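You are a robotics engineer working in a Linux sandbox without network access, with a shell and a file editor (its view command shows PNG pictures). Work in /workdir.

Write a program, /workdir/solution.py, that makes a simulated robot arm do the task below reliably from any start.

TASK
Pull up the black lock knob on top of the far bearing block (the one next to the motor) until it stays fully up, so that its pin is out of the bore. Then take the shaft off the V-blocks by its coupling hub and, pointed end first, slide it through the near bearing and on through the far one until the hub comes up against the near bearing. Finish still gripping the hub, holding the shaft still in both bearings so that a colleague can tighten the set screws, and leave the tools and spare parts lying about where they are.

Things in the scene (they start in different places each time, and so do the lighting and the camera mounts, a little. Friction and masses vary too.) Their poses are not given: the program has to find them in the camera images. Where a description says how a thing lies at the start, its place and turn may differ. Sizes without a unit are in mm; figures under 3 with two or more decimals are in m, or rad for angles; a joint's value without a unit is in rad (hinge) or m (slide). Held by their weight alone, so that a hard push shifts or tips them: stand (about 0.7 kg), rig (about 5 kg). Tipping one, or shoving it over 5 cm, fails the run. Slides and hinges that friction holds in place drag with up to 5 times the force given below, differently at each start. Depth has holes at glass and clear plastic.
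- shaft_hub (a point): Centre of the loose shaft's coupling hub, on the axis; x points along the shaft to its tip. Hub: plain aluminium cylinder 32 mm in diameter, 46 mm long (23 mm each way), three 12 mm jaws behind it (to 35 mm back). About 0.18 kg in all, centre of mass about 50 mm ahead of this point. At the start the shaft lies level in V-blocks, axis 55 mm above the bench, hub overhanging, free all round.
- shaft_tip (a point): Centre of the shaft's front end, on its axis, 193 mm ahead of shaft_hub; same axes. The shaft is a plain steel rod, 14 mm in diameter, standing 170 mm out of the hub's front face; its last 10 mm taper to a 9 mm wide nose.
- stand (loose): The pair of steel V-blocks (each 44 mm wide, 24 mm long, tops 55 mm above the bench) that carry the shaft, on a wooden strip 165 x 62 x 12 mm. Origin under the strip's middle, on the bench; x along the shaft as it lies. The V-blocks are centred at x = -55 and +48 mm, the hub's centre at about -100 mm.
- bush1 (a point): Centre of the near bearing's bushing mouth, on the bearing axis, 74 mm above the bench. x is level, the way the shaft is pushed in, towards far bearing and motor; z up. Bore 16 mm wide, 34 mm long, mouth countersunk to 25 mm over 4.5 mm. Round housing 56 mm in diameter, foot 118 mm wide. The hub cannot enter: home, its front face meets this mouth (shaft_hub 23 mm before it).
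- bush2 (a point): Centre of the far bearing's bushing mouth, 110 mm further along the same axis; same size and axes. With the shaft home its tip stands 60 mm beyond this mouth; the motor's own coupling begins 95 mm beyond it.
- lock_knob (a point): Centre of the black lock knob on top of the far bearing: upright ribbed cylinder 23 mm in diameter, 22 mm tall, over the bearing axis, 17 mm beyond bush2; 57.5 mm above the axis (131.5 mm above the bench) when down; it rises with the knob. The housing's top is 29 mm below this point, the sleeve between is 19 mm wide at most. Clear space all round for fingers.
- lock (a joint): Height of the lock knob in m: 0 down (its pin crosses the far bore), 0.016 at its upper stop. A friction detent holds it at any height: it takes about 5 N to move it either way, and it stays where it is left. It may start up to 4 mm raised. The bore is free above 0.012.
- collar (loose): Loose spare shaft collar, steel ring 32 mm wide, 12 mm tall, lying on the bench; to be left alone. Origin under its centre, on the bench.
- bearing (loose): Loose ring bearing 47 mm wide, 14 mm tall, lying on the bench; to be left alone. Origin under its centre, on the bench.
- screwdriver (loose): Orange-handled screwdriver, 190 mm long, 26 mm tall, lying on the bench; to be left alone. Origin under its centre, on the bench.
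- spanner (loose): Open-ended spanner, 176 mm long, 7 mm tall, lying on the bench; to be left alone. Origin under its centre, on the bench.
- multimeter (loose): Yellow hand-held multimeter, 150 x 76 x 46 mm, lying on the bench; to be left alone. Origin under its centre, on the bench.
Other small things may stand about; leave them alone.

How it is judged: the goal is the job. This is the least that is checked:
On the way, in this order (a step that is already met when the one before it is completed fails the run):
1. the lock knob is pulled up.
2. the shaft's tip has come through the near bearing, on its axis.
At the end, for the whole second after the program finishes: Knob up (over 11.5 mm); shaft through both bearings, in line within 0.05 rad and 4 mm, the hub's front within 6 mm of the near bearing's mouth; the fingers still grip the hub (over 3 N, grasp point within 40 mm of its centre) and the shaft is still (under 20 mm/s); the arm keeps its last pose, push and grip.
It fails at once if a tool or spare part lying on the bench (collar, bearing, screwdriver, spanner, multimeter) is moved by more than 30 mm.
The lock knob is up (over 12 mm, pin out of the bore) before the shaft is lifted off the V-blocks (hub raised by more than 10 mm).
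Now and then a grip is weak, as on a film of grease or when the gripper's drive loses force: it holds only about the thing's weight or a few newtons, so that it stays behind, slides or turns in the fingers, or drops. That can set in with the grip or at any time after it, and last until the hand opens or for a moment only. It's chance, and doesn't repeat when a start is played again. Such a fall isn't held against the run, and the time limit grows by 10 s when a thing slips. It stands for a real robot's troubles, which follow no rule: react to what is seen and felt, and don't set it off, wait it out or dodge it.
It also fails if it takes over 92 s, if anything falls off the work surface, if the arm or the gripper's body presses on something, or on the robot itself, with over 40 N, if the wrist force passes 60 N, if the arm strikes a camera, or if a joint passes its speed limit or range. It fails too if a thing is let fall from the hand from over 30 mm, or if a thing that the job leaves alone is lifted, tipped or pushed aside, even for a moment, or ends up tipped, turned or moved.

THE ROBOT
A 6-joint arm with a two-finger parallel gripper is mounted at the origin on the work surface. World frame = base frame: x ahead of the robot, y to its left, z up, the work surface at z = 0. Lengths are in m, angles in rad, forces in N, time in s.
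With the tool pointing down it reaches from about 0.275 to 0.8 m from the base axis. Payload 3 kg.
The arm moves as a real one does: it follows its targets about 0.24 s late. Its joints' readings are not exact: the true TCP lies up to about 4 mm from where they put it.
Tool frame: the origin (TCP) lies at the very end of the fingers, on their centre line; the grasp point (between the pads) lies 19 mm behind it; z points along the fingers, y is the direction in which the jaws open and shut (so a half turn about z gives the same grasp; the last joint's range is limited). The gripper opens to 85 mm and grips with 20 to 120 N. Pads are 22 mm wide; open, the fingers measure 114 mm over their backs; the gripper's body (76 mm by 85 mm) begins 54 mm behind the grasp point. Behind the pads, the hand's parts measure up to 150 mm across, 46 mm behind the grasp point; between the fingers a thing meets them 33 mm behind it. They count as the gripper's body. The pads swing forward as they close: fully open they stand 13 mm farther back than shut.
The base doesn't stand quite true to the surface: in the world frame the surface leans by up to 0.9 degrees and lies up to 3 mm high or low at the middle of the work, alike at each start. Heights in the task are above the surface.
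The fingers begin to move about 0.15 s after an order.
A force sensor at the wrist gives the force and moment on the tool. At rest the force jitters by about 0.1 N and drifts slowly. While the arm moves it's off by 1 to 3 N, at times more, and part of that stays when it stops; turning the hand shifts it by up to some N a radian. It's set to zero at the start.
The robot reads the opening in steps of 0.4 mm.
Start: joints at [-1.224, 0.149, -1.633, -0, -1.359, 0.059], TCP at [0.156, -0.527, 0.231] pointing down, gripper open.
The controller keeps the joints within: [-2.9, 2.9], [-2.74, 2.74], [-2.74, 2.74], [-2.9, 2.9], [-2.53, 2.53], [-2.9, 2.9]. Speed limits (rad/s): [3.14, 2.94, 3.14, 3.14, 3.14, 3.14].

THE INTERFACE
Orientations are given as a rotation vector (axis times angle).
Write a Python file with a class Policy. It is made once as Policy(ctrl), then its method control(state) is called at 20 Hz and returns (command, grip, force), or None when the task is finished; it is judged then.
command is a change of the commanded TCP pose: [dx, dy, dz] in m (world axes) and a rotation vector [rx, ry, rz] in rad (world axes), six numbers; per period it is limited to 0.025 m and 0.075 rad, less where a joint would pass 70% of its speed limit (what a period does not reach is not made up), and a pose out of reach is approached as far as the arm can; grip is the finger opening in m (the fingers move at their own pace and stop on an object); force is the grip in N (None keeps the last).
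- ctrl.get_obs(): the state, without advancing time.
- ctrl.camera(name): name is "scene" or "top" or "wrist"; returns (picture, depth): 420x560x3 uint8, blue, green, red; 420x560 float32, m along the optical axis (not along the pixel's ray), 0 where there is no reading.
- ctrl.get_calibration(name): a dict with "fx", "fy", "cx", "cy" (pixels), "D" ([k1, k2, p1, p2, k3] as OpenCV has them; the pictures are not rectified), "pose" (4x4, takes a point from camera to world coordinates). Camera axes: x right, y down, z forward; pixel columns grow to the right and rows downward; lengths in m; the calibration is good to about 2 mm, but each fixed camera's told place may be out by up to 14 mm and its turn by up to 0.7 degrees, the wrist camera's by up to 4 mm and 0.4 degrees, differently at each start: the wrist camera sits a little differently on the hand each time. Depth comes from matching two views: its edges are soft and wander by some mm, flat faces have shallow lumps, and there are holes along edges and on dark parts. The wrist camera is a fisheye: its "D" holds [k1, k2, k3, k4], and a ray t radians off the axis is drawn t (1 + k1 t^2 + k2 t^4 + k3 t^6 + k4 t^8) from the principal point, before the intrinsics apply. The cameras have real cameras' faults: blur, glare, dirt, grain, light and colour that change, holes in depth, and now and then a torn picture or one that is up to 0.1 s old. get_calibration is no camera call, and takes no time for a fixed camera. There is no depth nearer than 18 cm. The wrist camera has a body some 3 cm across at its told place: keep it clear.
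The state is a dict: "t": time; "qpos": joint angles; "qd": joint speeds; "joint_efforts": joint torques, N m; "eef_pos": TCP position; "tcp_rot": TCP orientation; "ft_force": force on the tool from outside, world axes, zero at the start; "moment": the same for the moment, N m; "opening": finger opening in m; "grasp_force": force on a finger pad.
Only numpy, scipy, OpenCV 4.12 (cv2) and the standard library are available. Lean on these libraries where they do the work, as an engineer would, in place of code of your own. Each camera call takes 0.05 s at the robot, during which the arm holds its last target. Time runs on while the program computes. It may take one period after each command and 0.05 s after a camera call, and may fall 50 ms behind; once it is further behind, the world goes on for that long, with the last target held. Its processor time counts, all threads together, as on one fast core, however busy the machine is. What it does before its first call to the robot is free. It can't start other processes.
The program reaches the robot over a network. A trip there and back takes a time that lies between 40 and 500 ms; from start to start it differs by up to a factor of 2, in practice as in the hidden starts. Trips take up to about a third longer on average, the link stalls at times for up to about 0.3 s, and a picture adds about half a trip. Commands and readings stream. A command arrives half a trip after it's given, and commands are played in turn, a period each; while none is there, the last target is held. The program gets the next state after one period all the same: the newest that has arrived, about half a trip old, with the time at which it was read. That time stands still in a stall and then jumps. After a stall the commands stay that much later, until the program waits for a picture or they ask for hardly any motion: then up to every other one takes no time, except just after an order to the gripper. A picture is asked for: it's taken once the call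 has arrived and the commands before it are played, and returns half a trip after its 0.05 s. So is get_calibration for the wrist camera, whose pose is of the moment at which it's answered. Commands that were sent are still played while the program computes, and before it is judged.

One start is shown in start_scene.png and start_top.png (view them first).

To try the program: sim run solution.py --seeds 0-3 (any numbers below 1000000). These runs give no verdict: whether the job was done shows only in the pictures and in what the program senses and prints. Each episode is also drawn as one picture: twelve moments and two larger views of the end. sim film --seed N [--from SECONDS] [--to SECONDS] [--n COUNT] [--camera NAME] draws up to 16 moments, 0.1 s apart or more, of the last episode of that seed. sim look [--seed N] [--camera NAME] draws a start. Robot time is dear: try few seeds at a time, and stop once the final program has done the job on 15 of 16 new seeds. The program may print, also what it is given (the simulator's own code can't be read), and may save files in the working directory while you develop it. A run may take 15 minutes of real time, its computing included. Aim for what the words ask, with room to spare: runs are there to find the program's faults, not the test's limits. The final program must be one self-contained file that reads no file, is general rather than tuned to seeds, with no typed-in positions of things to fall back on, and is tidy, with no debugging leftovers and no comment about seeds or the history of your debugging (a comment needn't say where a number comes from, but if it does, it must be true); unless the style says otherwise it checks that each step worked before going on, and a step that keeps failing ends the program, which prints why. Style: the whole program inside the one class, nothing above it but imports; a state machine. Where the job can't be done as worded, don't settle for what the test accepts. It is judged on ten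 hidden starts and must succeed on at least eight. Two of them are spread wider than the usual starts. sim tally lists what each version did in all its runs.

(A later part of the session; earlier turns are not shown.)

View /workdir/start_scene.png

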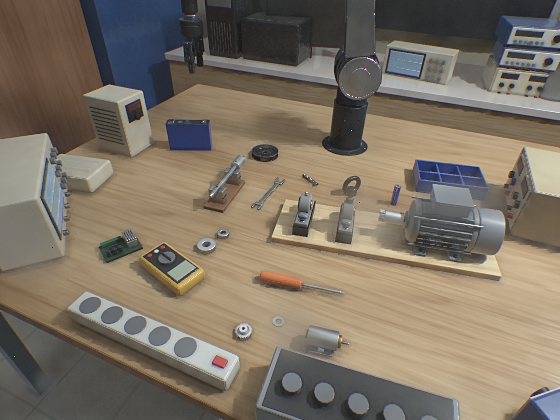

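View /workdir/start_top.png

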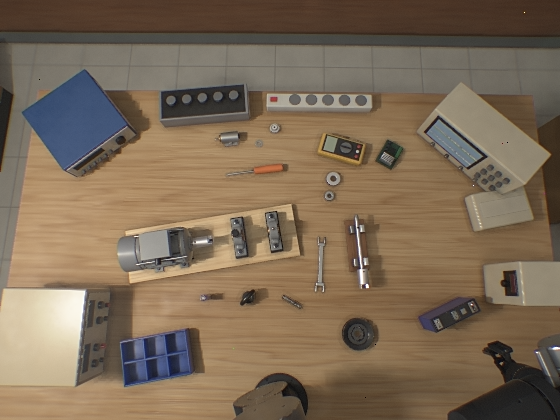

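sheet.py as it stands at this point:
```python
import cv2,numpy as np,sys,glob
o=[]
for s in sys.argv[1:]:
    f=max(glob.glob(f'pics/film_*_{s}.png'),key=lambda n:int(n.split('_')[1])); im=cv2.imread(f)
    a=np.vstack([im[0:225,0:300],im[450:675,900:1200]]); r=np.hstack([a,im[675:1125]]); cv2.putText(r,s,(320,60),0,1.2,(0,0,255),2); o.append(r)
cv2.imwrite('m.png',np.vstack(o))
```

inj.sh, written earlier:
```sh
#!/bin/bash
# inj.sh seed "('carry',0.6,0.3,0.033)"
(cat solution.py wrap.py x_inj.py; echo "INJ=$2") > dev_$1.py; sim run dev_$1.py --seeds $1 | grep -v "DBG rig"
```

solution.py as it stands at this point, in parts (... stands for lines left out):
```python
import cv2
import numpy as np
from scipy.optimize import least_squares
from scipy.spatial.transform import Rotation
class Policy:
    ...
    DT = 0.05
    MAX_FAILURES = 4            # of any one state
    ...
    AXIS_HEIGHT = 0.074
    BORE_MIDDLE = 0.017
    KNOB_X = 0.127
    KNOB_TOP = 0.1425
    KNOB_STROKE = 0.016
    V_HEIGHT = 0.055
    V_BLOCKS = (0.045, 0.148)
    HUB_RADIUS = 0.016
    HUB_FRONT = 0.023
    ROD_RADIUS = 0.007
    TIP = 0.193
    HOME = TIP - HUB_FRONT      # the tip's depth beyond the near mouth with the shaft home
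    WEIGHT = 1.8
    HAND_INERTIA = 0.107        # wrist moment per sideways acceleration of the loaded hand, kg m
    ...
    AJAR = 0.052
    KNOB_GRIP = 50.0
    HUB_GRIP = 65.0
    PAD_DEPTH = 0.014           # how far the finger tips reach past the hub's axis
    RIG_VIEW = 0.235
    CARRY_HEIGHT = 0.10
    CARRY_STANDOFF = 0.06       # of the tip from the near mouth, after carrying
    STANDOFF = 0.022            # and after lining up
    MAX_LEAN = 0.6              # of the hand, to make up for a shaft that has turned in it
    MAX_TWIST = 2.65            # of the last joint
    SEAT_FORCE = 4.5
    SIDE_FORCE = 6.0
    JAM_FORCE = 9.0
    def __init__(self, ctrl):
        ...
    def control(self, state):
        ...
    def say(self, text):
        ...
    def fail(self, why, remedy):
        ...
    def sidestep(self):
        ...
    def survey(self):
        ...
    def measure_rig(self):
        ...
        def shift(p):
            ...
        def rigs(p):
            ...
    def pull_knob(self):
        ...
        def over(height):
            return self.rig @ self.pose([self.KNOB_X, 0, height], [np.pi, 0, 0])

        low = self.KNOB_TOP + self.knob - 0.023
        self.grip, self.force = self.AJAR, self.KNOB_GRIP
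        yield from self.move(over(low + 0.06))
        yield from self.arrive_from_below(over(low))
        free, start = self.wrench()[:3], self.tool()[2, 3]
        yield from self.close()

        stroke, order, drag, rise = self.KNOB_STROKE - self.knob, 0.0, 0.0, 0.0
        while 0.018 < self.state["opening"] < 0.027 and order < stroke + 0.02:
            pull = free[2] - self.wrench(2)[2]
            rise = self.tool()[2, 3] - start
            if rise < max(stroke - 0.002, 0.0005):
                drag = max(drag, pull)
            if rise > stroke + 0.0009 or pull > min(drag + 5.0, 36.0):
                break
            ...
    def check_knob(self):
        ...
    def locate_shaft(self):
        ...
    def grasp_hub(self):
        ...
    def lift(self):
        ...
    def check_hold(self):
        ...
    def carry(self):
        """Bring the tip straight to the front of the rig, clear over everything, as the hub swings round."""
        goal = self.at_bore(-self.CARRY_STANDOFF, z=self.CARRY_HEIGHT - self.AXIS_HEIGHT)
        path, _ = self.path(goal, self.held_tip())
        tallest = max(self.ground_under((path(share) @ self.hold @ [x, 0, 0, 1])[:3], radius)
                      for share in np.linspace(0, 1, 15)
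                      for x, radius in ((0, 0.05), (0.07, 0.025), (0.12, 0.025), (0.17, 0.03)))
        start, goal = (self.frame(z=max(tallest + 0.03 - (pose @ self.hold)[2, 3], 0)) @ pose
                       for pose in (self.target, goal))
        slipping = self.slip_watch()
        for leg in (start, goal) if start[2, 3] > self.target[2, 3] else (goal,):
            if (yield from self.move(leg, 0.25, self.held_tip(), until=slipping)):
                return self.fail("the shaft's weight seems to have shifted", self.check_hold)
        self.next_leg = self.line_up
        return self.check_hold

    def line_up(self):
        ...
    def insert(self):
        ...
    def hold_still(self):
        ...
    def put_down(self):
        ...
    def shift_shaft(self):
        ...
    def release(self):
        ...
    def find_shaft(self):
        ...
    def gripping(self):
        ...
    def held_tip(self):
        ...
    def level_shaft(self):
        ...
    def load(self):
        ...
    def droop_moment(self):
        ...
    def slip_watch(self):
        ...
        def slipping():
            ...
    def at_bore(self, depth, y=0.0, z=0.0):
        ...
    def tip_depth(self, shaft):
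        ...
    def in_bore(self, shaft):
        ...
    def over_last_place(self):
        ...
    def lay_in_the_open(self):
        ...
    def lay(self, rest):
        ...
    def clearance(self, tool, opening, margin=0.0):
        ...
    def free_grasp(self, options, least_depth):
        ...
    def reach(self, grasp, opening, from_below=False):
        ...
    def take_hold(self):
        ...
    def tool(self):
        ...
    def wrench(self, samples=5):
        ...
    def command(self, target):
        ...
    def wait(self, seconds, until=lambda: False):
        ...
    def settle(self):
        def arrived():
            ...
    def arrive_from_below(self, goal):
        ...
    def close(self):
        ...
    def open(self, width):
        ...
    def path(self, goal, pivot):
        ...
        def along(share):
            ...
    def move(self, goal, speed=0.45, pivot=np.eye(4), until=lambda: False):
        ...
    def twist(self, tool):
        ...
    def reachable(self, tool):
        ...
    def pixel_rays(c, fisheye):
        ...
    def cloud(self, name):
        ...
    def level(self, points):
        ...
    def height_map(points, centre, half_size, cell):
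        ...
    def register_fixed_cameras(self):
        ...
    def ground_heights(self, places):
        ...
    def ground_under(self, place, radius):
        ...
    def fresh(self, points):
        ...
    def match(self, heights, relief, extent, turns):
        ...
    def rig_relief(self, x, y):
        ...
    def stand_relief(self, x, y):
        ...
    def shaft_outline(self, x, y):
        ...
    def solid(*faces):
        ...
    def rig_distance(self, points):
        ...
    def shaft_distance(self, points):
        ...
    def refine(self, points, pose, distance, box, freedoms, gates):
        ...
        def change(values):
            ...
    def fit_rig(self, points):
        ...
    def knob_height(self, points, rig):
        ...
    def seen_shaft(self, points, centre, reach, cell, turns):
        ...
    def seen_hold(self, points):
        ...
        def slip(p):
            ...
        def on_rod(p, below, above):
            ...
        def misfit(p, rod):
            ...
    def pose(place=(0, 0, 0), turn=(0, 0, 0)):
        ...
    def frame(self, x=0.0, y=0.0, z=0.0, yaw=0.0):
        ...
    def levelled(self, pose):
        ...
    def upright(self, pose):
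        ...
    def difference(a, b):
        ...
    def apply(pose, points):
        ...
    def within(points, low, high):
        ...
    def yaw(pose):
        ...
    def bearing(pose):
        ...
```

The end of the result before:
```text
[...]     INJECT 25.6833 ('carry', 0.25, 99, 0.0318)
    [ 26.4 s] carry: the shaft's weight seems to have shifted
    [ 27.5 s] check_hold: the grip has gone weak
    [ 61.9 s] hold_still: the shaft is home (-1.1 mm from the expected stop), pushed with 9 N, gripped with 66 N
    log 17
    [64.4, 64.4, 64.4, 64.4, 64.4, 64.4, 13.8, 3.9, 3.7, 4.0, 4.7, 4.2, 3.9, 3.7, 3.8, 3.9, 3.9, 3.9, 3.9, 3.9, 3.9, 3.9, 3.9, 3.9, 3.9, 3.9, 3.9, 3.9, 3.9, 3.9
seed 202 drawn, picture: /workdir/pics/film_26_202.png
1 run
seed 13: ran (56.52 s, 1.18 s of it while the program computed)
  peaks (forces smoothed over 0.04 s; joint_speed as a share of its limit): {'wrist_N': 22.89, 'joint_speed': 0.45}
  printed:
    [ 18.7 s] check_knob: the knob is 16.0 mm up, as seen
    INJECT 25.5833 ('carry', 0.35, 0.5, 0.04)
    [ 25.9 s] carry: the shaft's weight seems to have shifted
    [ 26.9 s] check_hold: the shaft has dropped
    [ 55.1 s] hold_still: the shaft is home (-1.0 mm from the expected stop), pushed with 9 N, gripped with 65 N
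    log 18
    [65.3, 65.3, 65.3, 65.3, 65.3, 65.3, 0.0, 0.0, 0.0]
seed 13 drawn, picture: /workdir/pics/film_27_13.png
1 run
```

```bash
cd /workdir; sim film --seed 202 --from 25.5 --to 46.5 --n 16 --camera wrist; python3 plot.py 17 25 52 m.png; ls -t pics | head -1
```

View /workdir/pics/part_7_202.png

View /workdir/m.png

```text
picture: /workdir/pics/part_7_202.png
part_7_202.png
```

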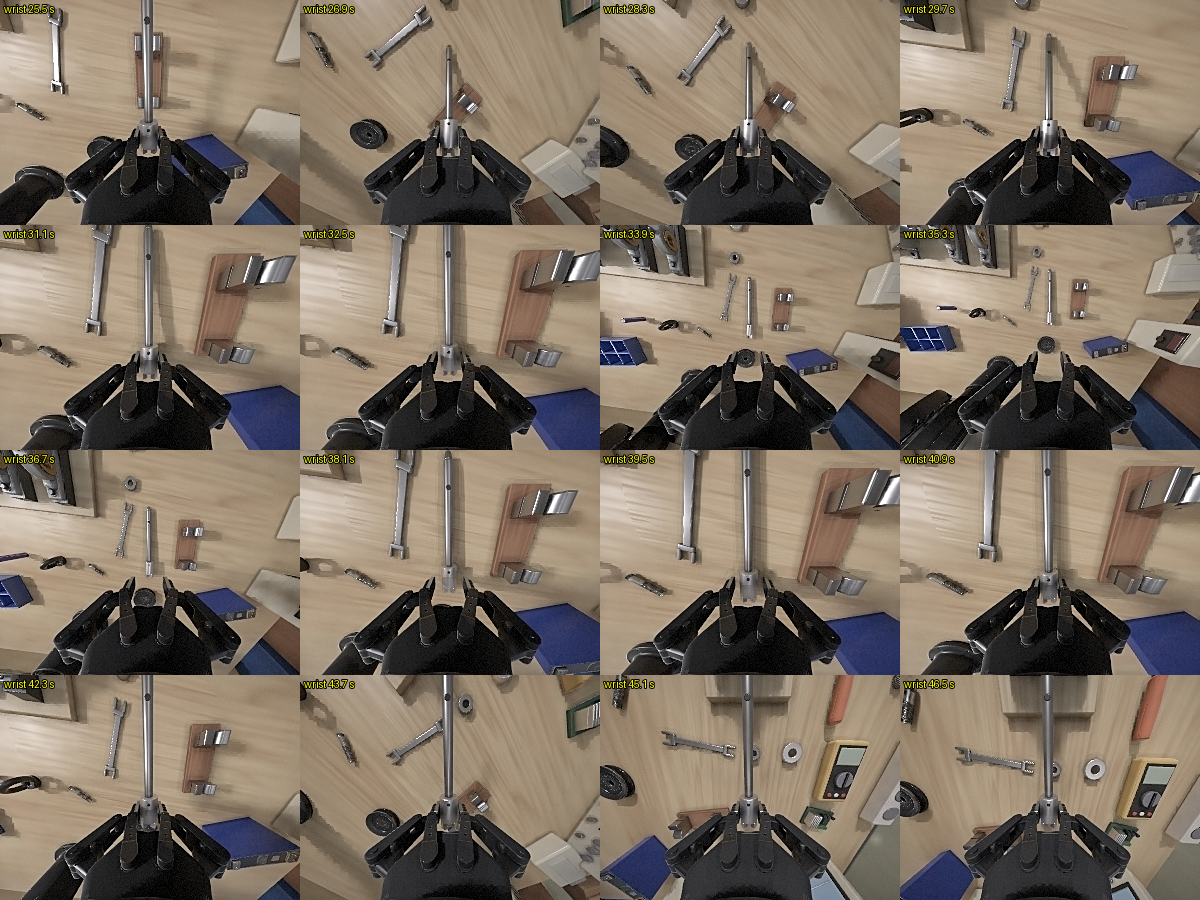

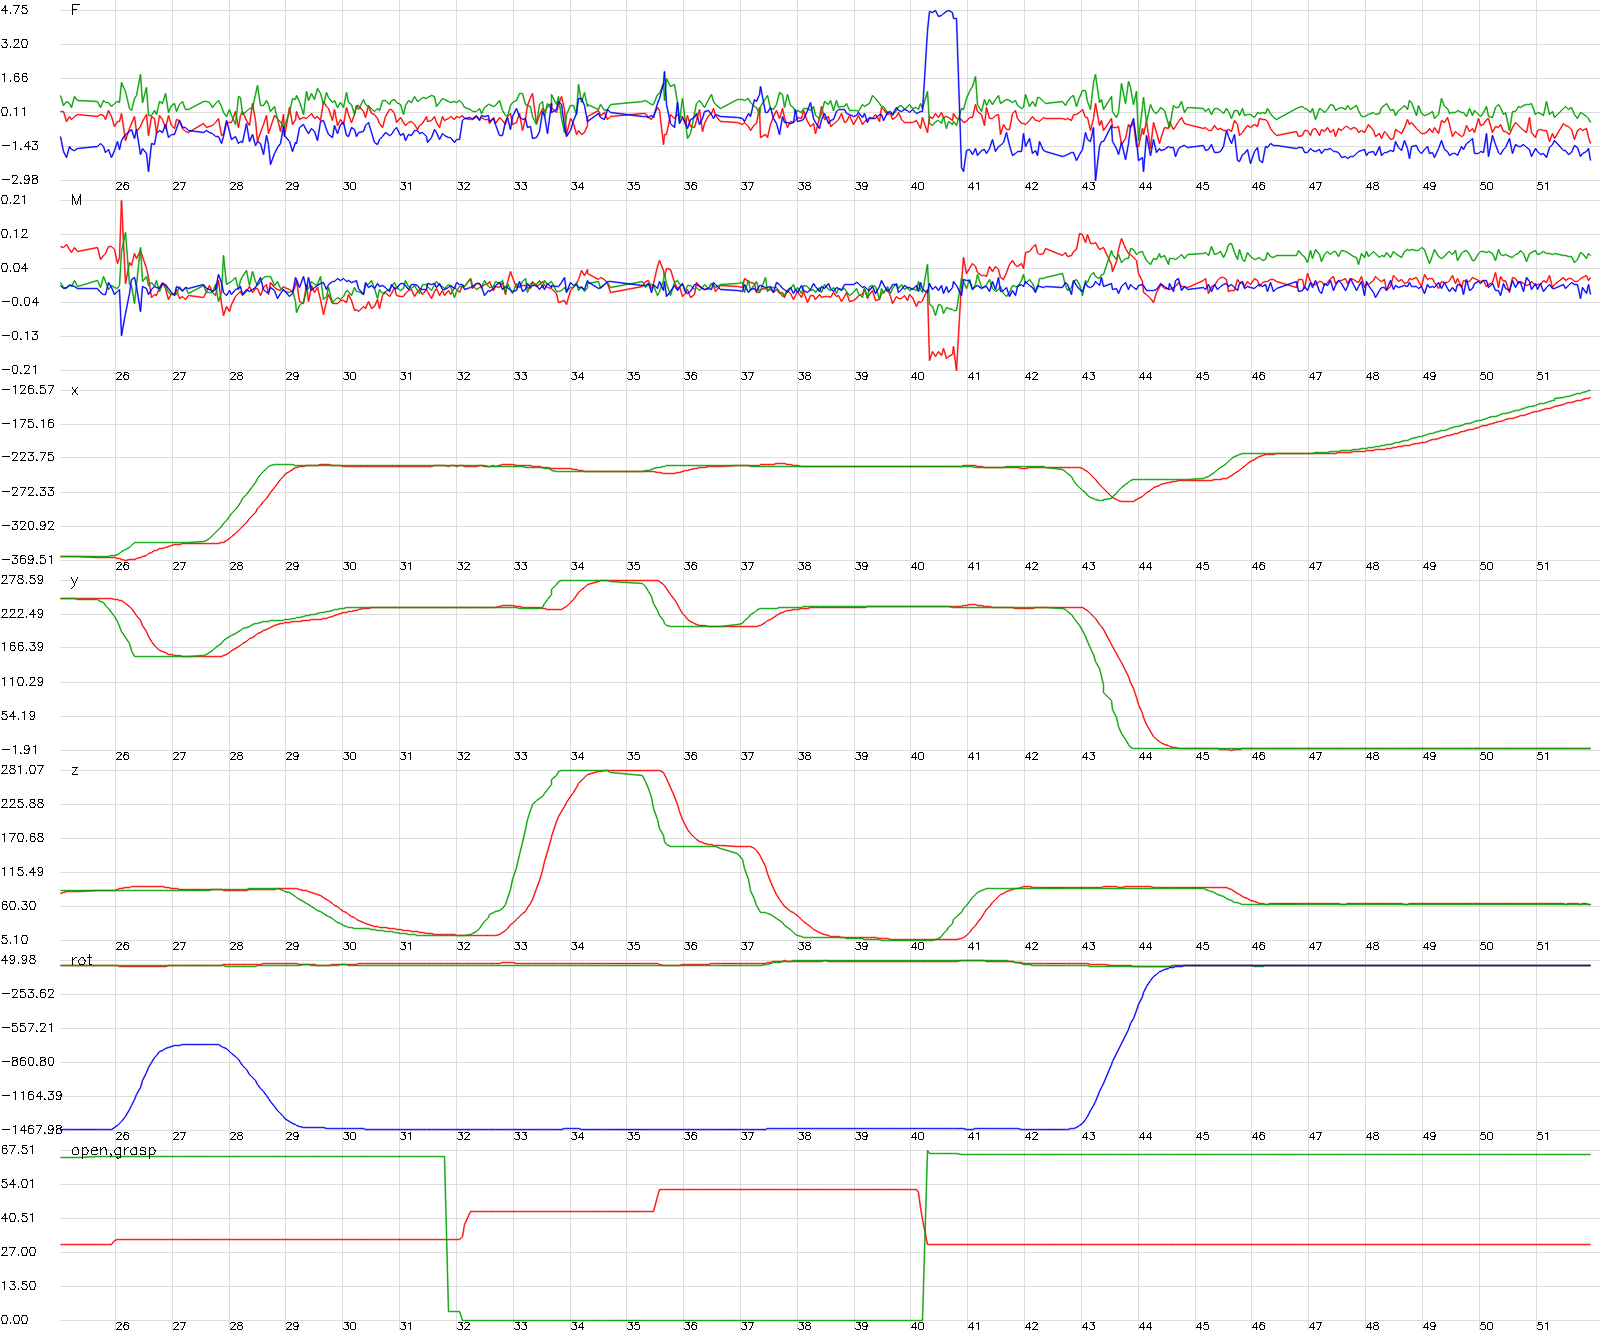

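```bash
cd /workdir; sed -i 's/self.move(leg, 0.25, self.held_tip()/self.move(leg, 0.17, self.held_tip()/' solution.py
./inj.sh 14 "('carry',0.9,0.5,0.04)
class Policy(Policy):
    def free_grasp(s,o,d):
        if hasattr(s,'t0') and not hasattr(s,'once'): s.once=1; return None
        return Base.free_grasp(s,o,d)
" > a.txt;  ./inj.sh 15 "('carry',0.9,0.4,0.0318); Policy.MAX_LEAN=0" > c.txt; cat a.txt c.txt | cut -c1-160; sim film --seed 14 --from 26 --to 56 --n 16 --camera wrist
```

View /workdir/pics/part_8_14.png

```text
seed 14: ran (74.98 s, 1.11 s of it while the program computed)
  peaks (forces smoothed over 0.04 s; joint_speed as a share of its limit): {'wrist_N': 31.86, 'joint_speed': 0.48}
  printed:
    [ 18.9 s] check_knob: the knob is 15.6 mm up, as seen
    INJECT 26.85 ('carry', 0.9, 0.5, 0.04)
    [ 27.2 s] carry: the shaft's weight seems to have shifted
    [ 28.1 s] check_hold: the shaft has dropped
    [ 33.4 s] grasp_hub: no room for the fingers beside the hub
    [ 73.5 s] hold_still: the shaft is home (-0.9 mm from the expected stop), pushed with 8 N, gripped with 66 N
    log 19
    [65.4, 65.4, 65.4, 65.4, 65.4, 65.4, 44.0, 0.0, 0.0]
seed 14 drawn, picture: /workdir/pics/film_28_14.png
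1 run
seed 15: ran (63.19 s, 1.38 s of it while the program computed)
  peaks (forces smoothed over 0.04 s; joint_speed as a share of its limit): {'wrist_N': 25.2, 'joint_speed': 0.45}
  printed:
    [ 18.9 s] check_knob: the knob is 16.1 mm up, as seen
    INJECT 26.2 ('carry', 0.9, 0.4, 0.0318)
    [ 26.6 s] carry: the shaft's weight seems to have shifted
    [ 27.9 s] check_hold: the shaft has slipped in the fingers
    [ 61.8 s] hold_still: the shaft is home (-0.8 mm from the expected stop), pushed with 11 N, gripped with 66 N
    log 20
    [65.3, 65.3, 65.3, 65.3, 65.3, 65.3, 65.3, 6.7, 3.6, 3.5, 3.7, 3.8, 4.4, 3.8, 3.9, 64.5, 64.5, 64.5, 64.5, 64.5, 64.5, 64.6, 64.5, 64.5]
seed 15 drawn, picture: /workdir/pics/film_29_15.png
1 run
picture: /workdir/pics/part_8_14.png
```

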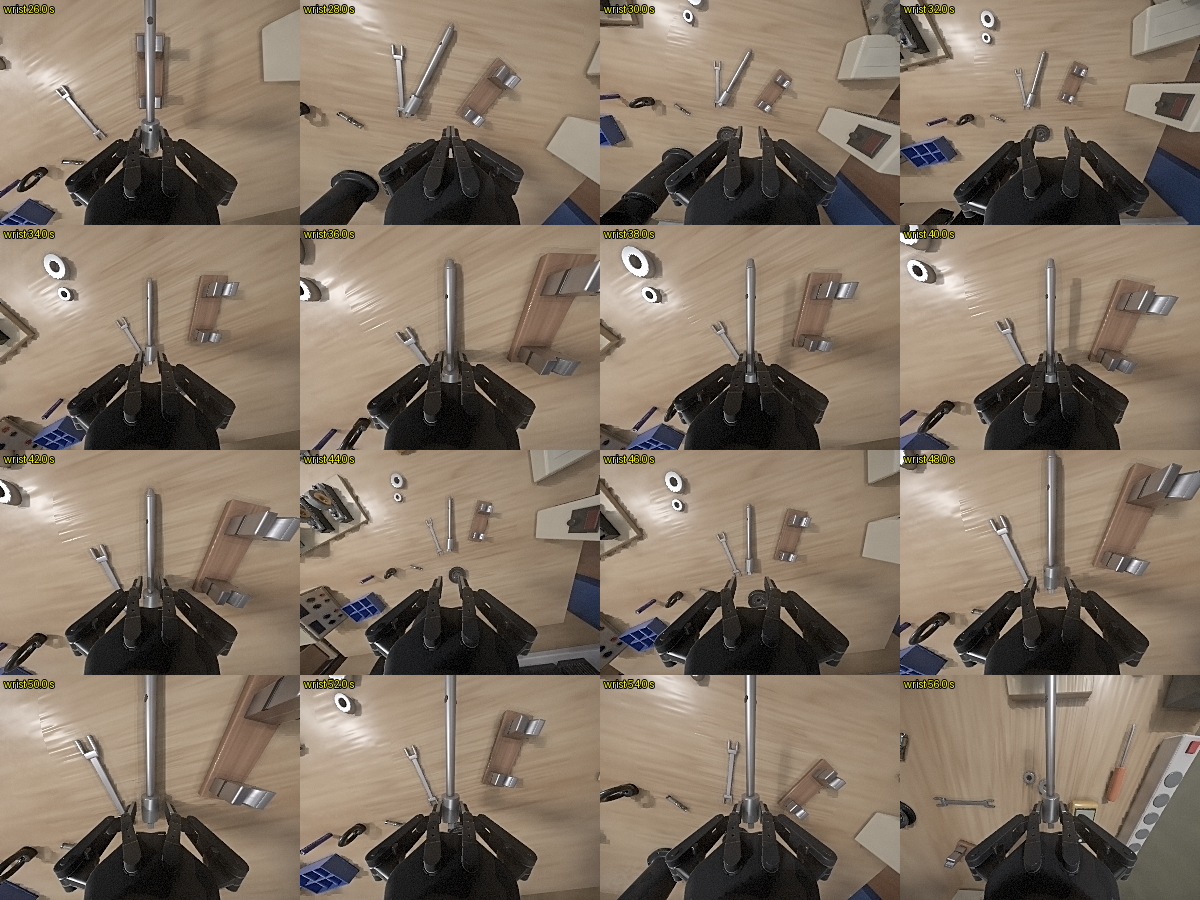

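```bash
cd /workdir; python3 plot.py 19 33 55 m.png;  python3 plot.py 20 26 45 m2.png
```

View /workdir/m.png

View /workdir/m2.png

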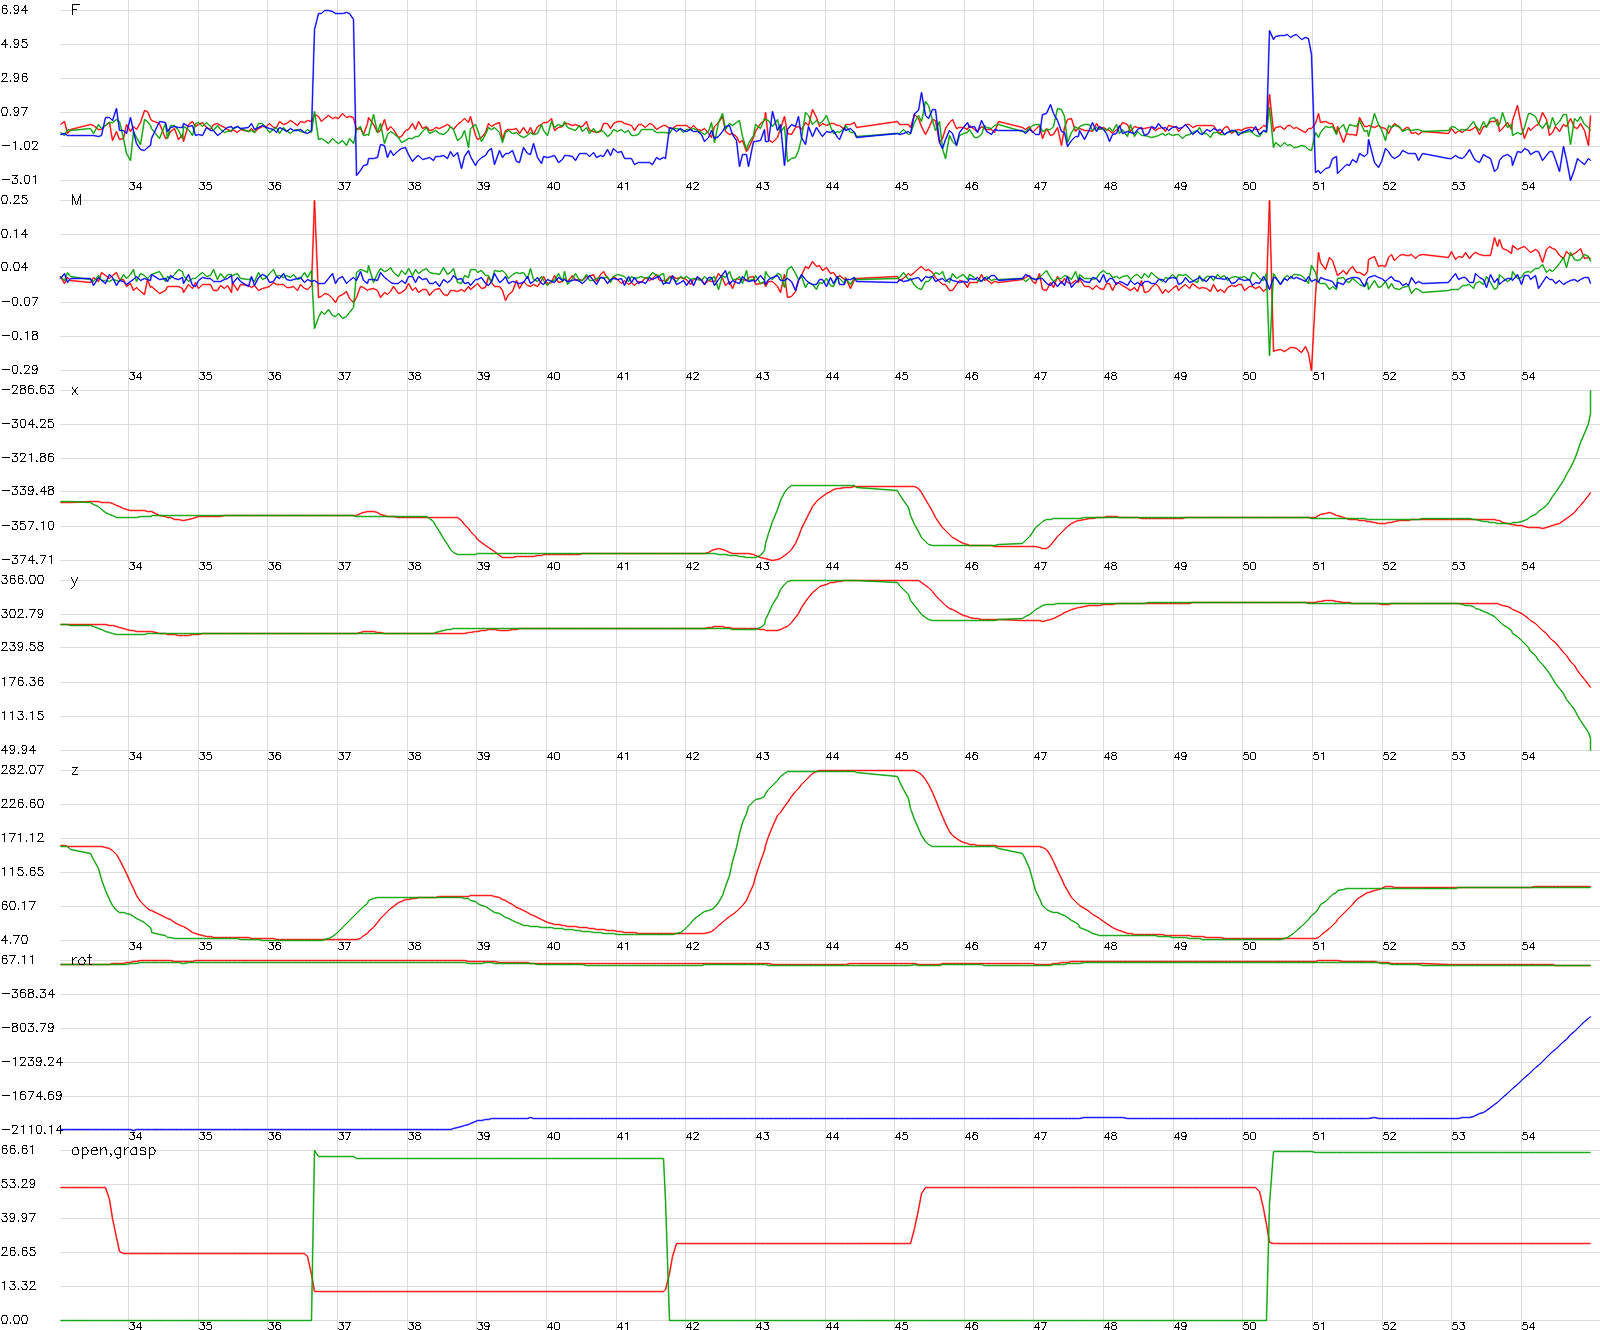

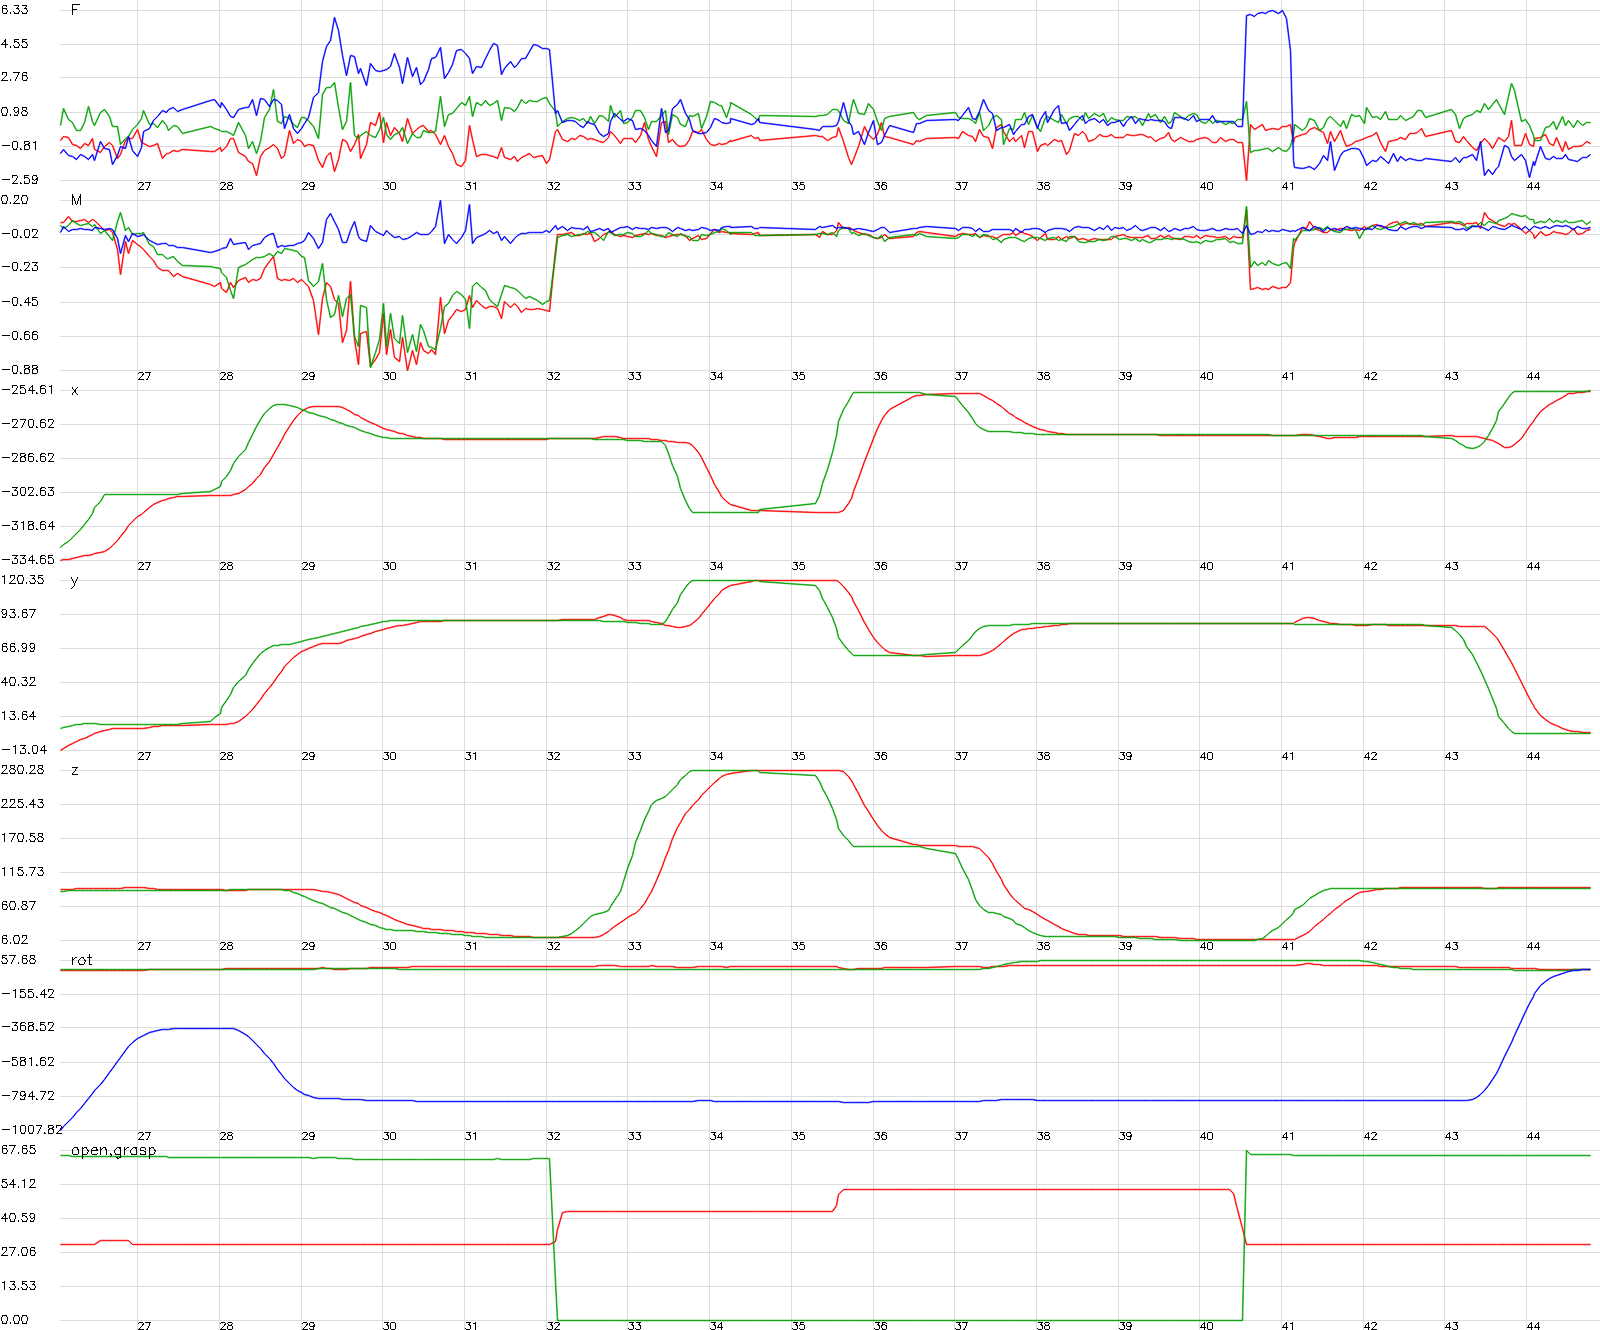

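```bash
cd /workdir; python3 - <<'E'
import pickle,numpy as np
np.set_printoptions(linewidth=220,suppress=True,precision=1)
for k in range(17,21):
    D=pickle.load(open(f'data/r{k}.pkl','rb')); tr=D['tr']
    F=np.array([x[0]['ft_force'] for x in tr]); n=np.linalg.norm(F,axis=1); i=n.argmax(); z=np.array([x[0]['eef_pos'][2] for x in tr])*1e3
    j=[a for a,x in enumerate(tr) if x[3]=='pull_knob' and x[0]['grasp_force']>30]; 
    print(k,tr[i][3],round(tr[i][0]['t'],1),F[i]);print(F[j[-36:][::2],2]);print(z[j[-36:][::2]]-z[j[2]])
E
```

```text
17 pull_knob 16.7 [ -4.1   4.2 -14.6]
[-12.6 -12.8 -12.9 -12.5 -12.6 -12.8 -12.8 -12.9 -12.8 -12.5 -12.4 -12.7 -14.4 -14.5 -14.5 -14.6 -14.4 -14.6]
[14.  14.1 14.3 14.5 14.7 14.9 15.  15.3 15.4 15.6 15.8 15.9 16.1 16.1 16.  16.1 16.  16.1]
18 pull_knob 16.8 [  2.7   7.3 -25.1]
[-12.6 -12.7 -12.6 -12.4 -12.5 -14.2 -14.4 -14.1 -14.4 -15.1 -15.2 -16.9 -20.8 -20.7 -20.9 -20.8 -21.1 -21. ]
[12.7 12.9 13.1 13.3 13.5 13.6 13.6 13.6 13.6 13.6 13.6 13.6 13.6 13.6 13.6 13.6 13.6 13.6]
19 pull_knob 16.8 [ -0.7   5.  -31.6]
[-12.7 -12.5 -12.4 -12.5 -12.3 -13.6 -13.7 -14.  -13.8 -14.7 -14.6 -14.6 -19.  -19.6 -26.8 -28.7 -31.5 -31.2]
[14.7 14.8 15.  15.2 15.4 15.5 15.5 15.5 15.5 15.5 15.5 15.5 15.5 15.5 15.6 15.7 15.7 16.5]
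20 pull_knob 16.7 [  2.    9.4 -22.2]
[-12.4 -12.2 -12.  -12.1 -12.2 -12.3 -12.3 -12.4 -14.3 -14.7 -16.  -16.7 -18.8 -20.1 -20.8 -21.6 -22.4 -22.5]
[13.  13.2 13.4 13.5 13.6 13.9 14.1 14.2 14.4 14.4 14.4 14.4 14.4 14.5 14.4 14.4 14.5 14.5]
```

```bash
cd /workdir; python3 - <<'E'
s=open('solution.py').read()
def rep(a,b):
    global s
    assert s.count(a)==1,a; s=s.replace(a,b)
rep("if rise < max(stroke - 0.002, 0.0005):","if rise < max(stroke - 0.005, 0.0005):")
rep("if rise > stroke + 0.0009 or pull > min(drag + 5.0, 36.0):\n","if rise > stroke + 0.001 or pull > min(drag + 1.3, 36.0):       # the stop shows as a small step\n")
open('solution.py','w').write(s)
E
awk 'length>120' solution.py; sim run solution.py --seeds 300-303; python3 sheet.py 300 301 302 303
```

View /workdir/m.png

```text
seed 300: ran (46.01 s, 1.0 s of it while the program computed)
  peaks (forces smoothed over 0.04 s; joint_speed as a share of its limit): {'wrist_N': 28.33, 'joint_speed': 0.45}
  printed:
    [ 18.0 s] check_knob: the knob is 15.9 mm up, as seen
    [ 44.4 s] hold_still: the shaft is home (+0.8 mm from the expected stop), pushed with 10 N, gripped with 66 N
seed 301: ran (46.61 s, 0.37 s of it while the program computed)
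  peaks (forces smoothed over 0.04 s; joint_speed as a share of its limit): {'wrist_N': 23.88, 'joint_speed': 0.45}
  printed:
    [ 18.4 s] check_knob: the knob is 15.9 mm up, as seen
    [ 45.1 s] hold_still: the shaft is home (+0.1 mm from the expected stop), pushed with 10 N, gripped with 65 N
seed 302: ran (48.13 s, 0.58 s of it while the program computed)
  peaks (forces smoothed over 0.04 s; joint_speed as a share of its limit): {'wrist_N': 26.63, 'joint_speed': 0.45}
  printed:
    [ 19.1 s] check_knob: the knob is 15.8 mm up, as seen
    [ 46.6 s] hold_still: the shaft is home (-0.6 mm from the expected stop), pushed with 8 N, gripped with 65 N
seed 303: ran (46.51 s, 0.8 s of it while the program computed)
  peaks (forces smoothed over 0.04 s; joint_speed as a share of its limit): {'wrist_N': 20.88, 'joint_speed': 0.45}
  printed:
    [ 17.7 s] check_knob: the knob is 16.0 mm up, as seen
    [ 45.1 s] hold_still: the shaft is home (-0.7 mm from the expected stop), pushed with 8 N, gripped with 65 N
seed 300 drawn, picture: /workdir/pics/film_33_300.png
seed 301 drawn, picture: /workdir/pics/film_33_301.png
seed 302 drawn, picture: /workdir/pics/film_33_302.png
seed 303 drawn, picture: /workdir/pics/film_33_303.png
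4 run
```

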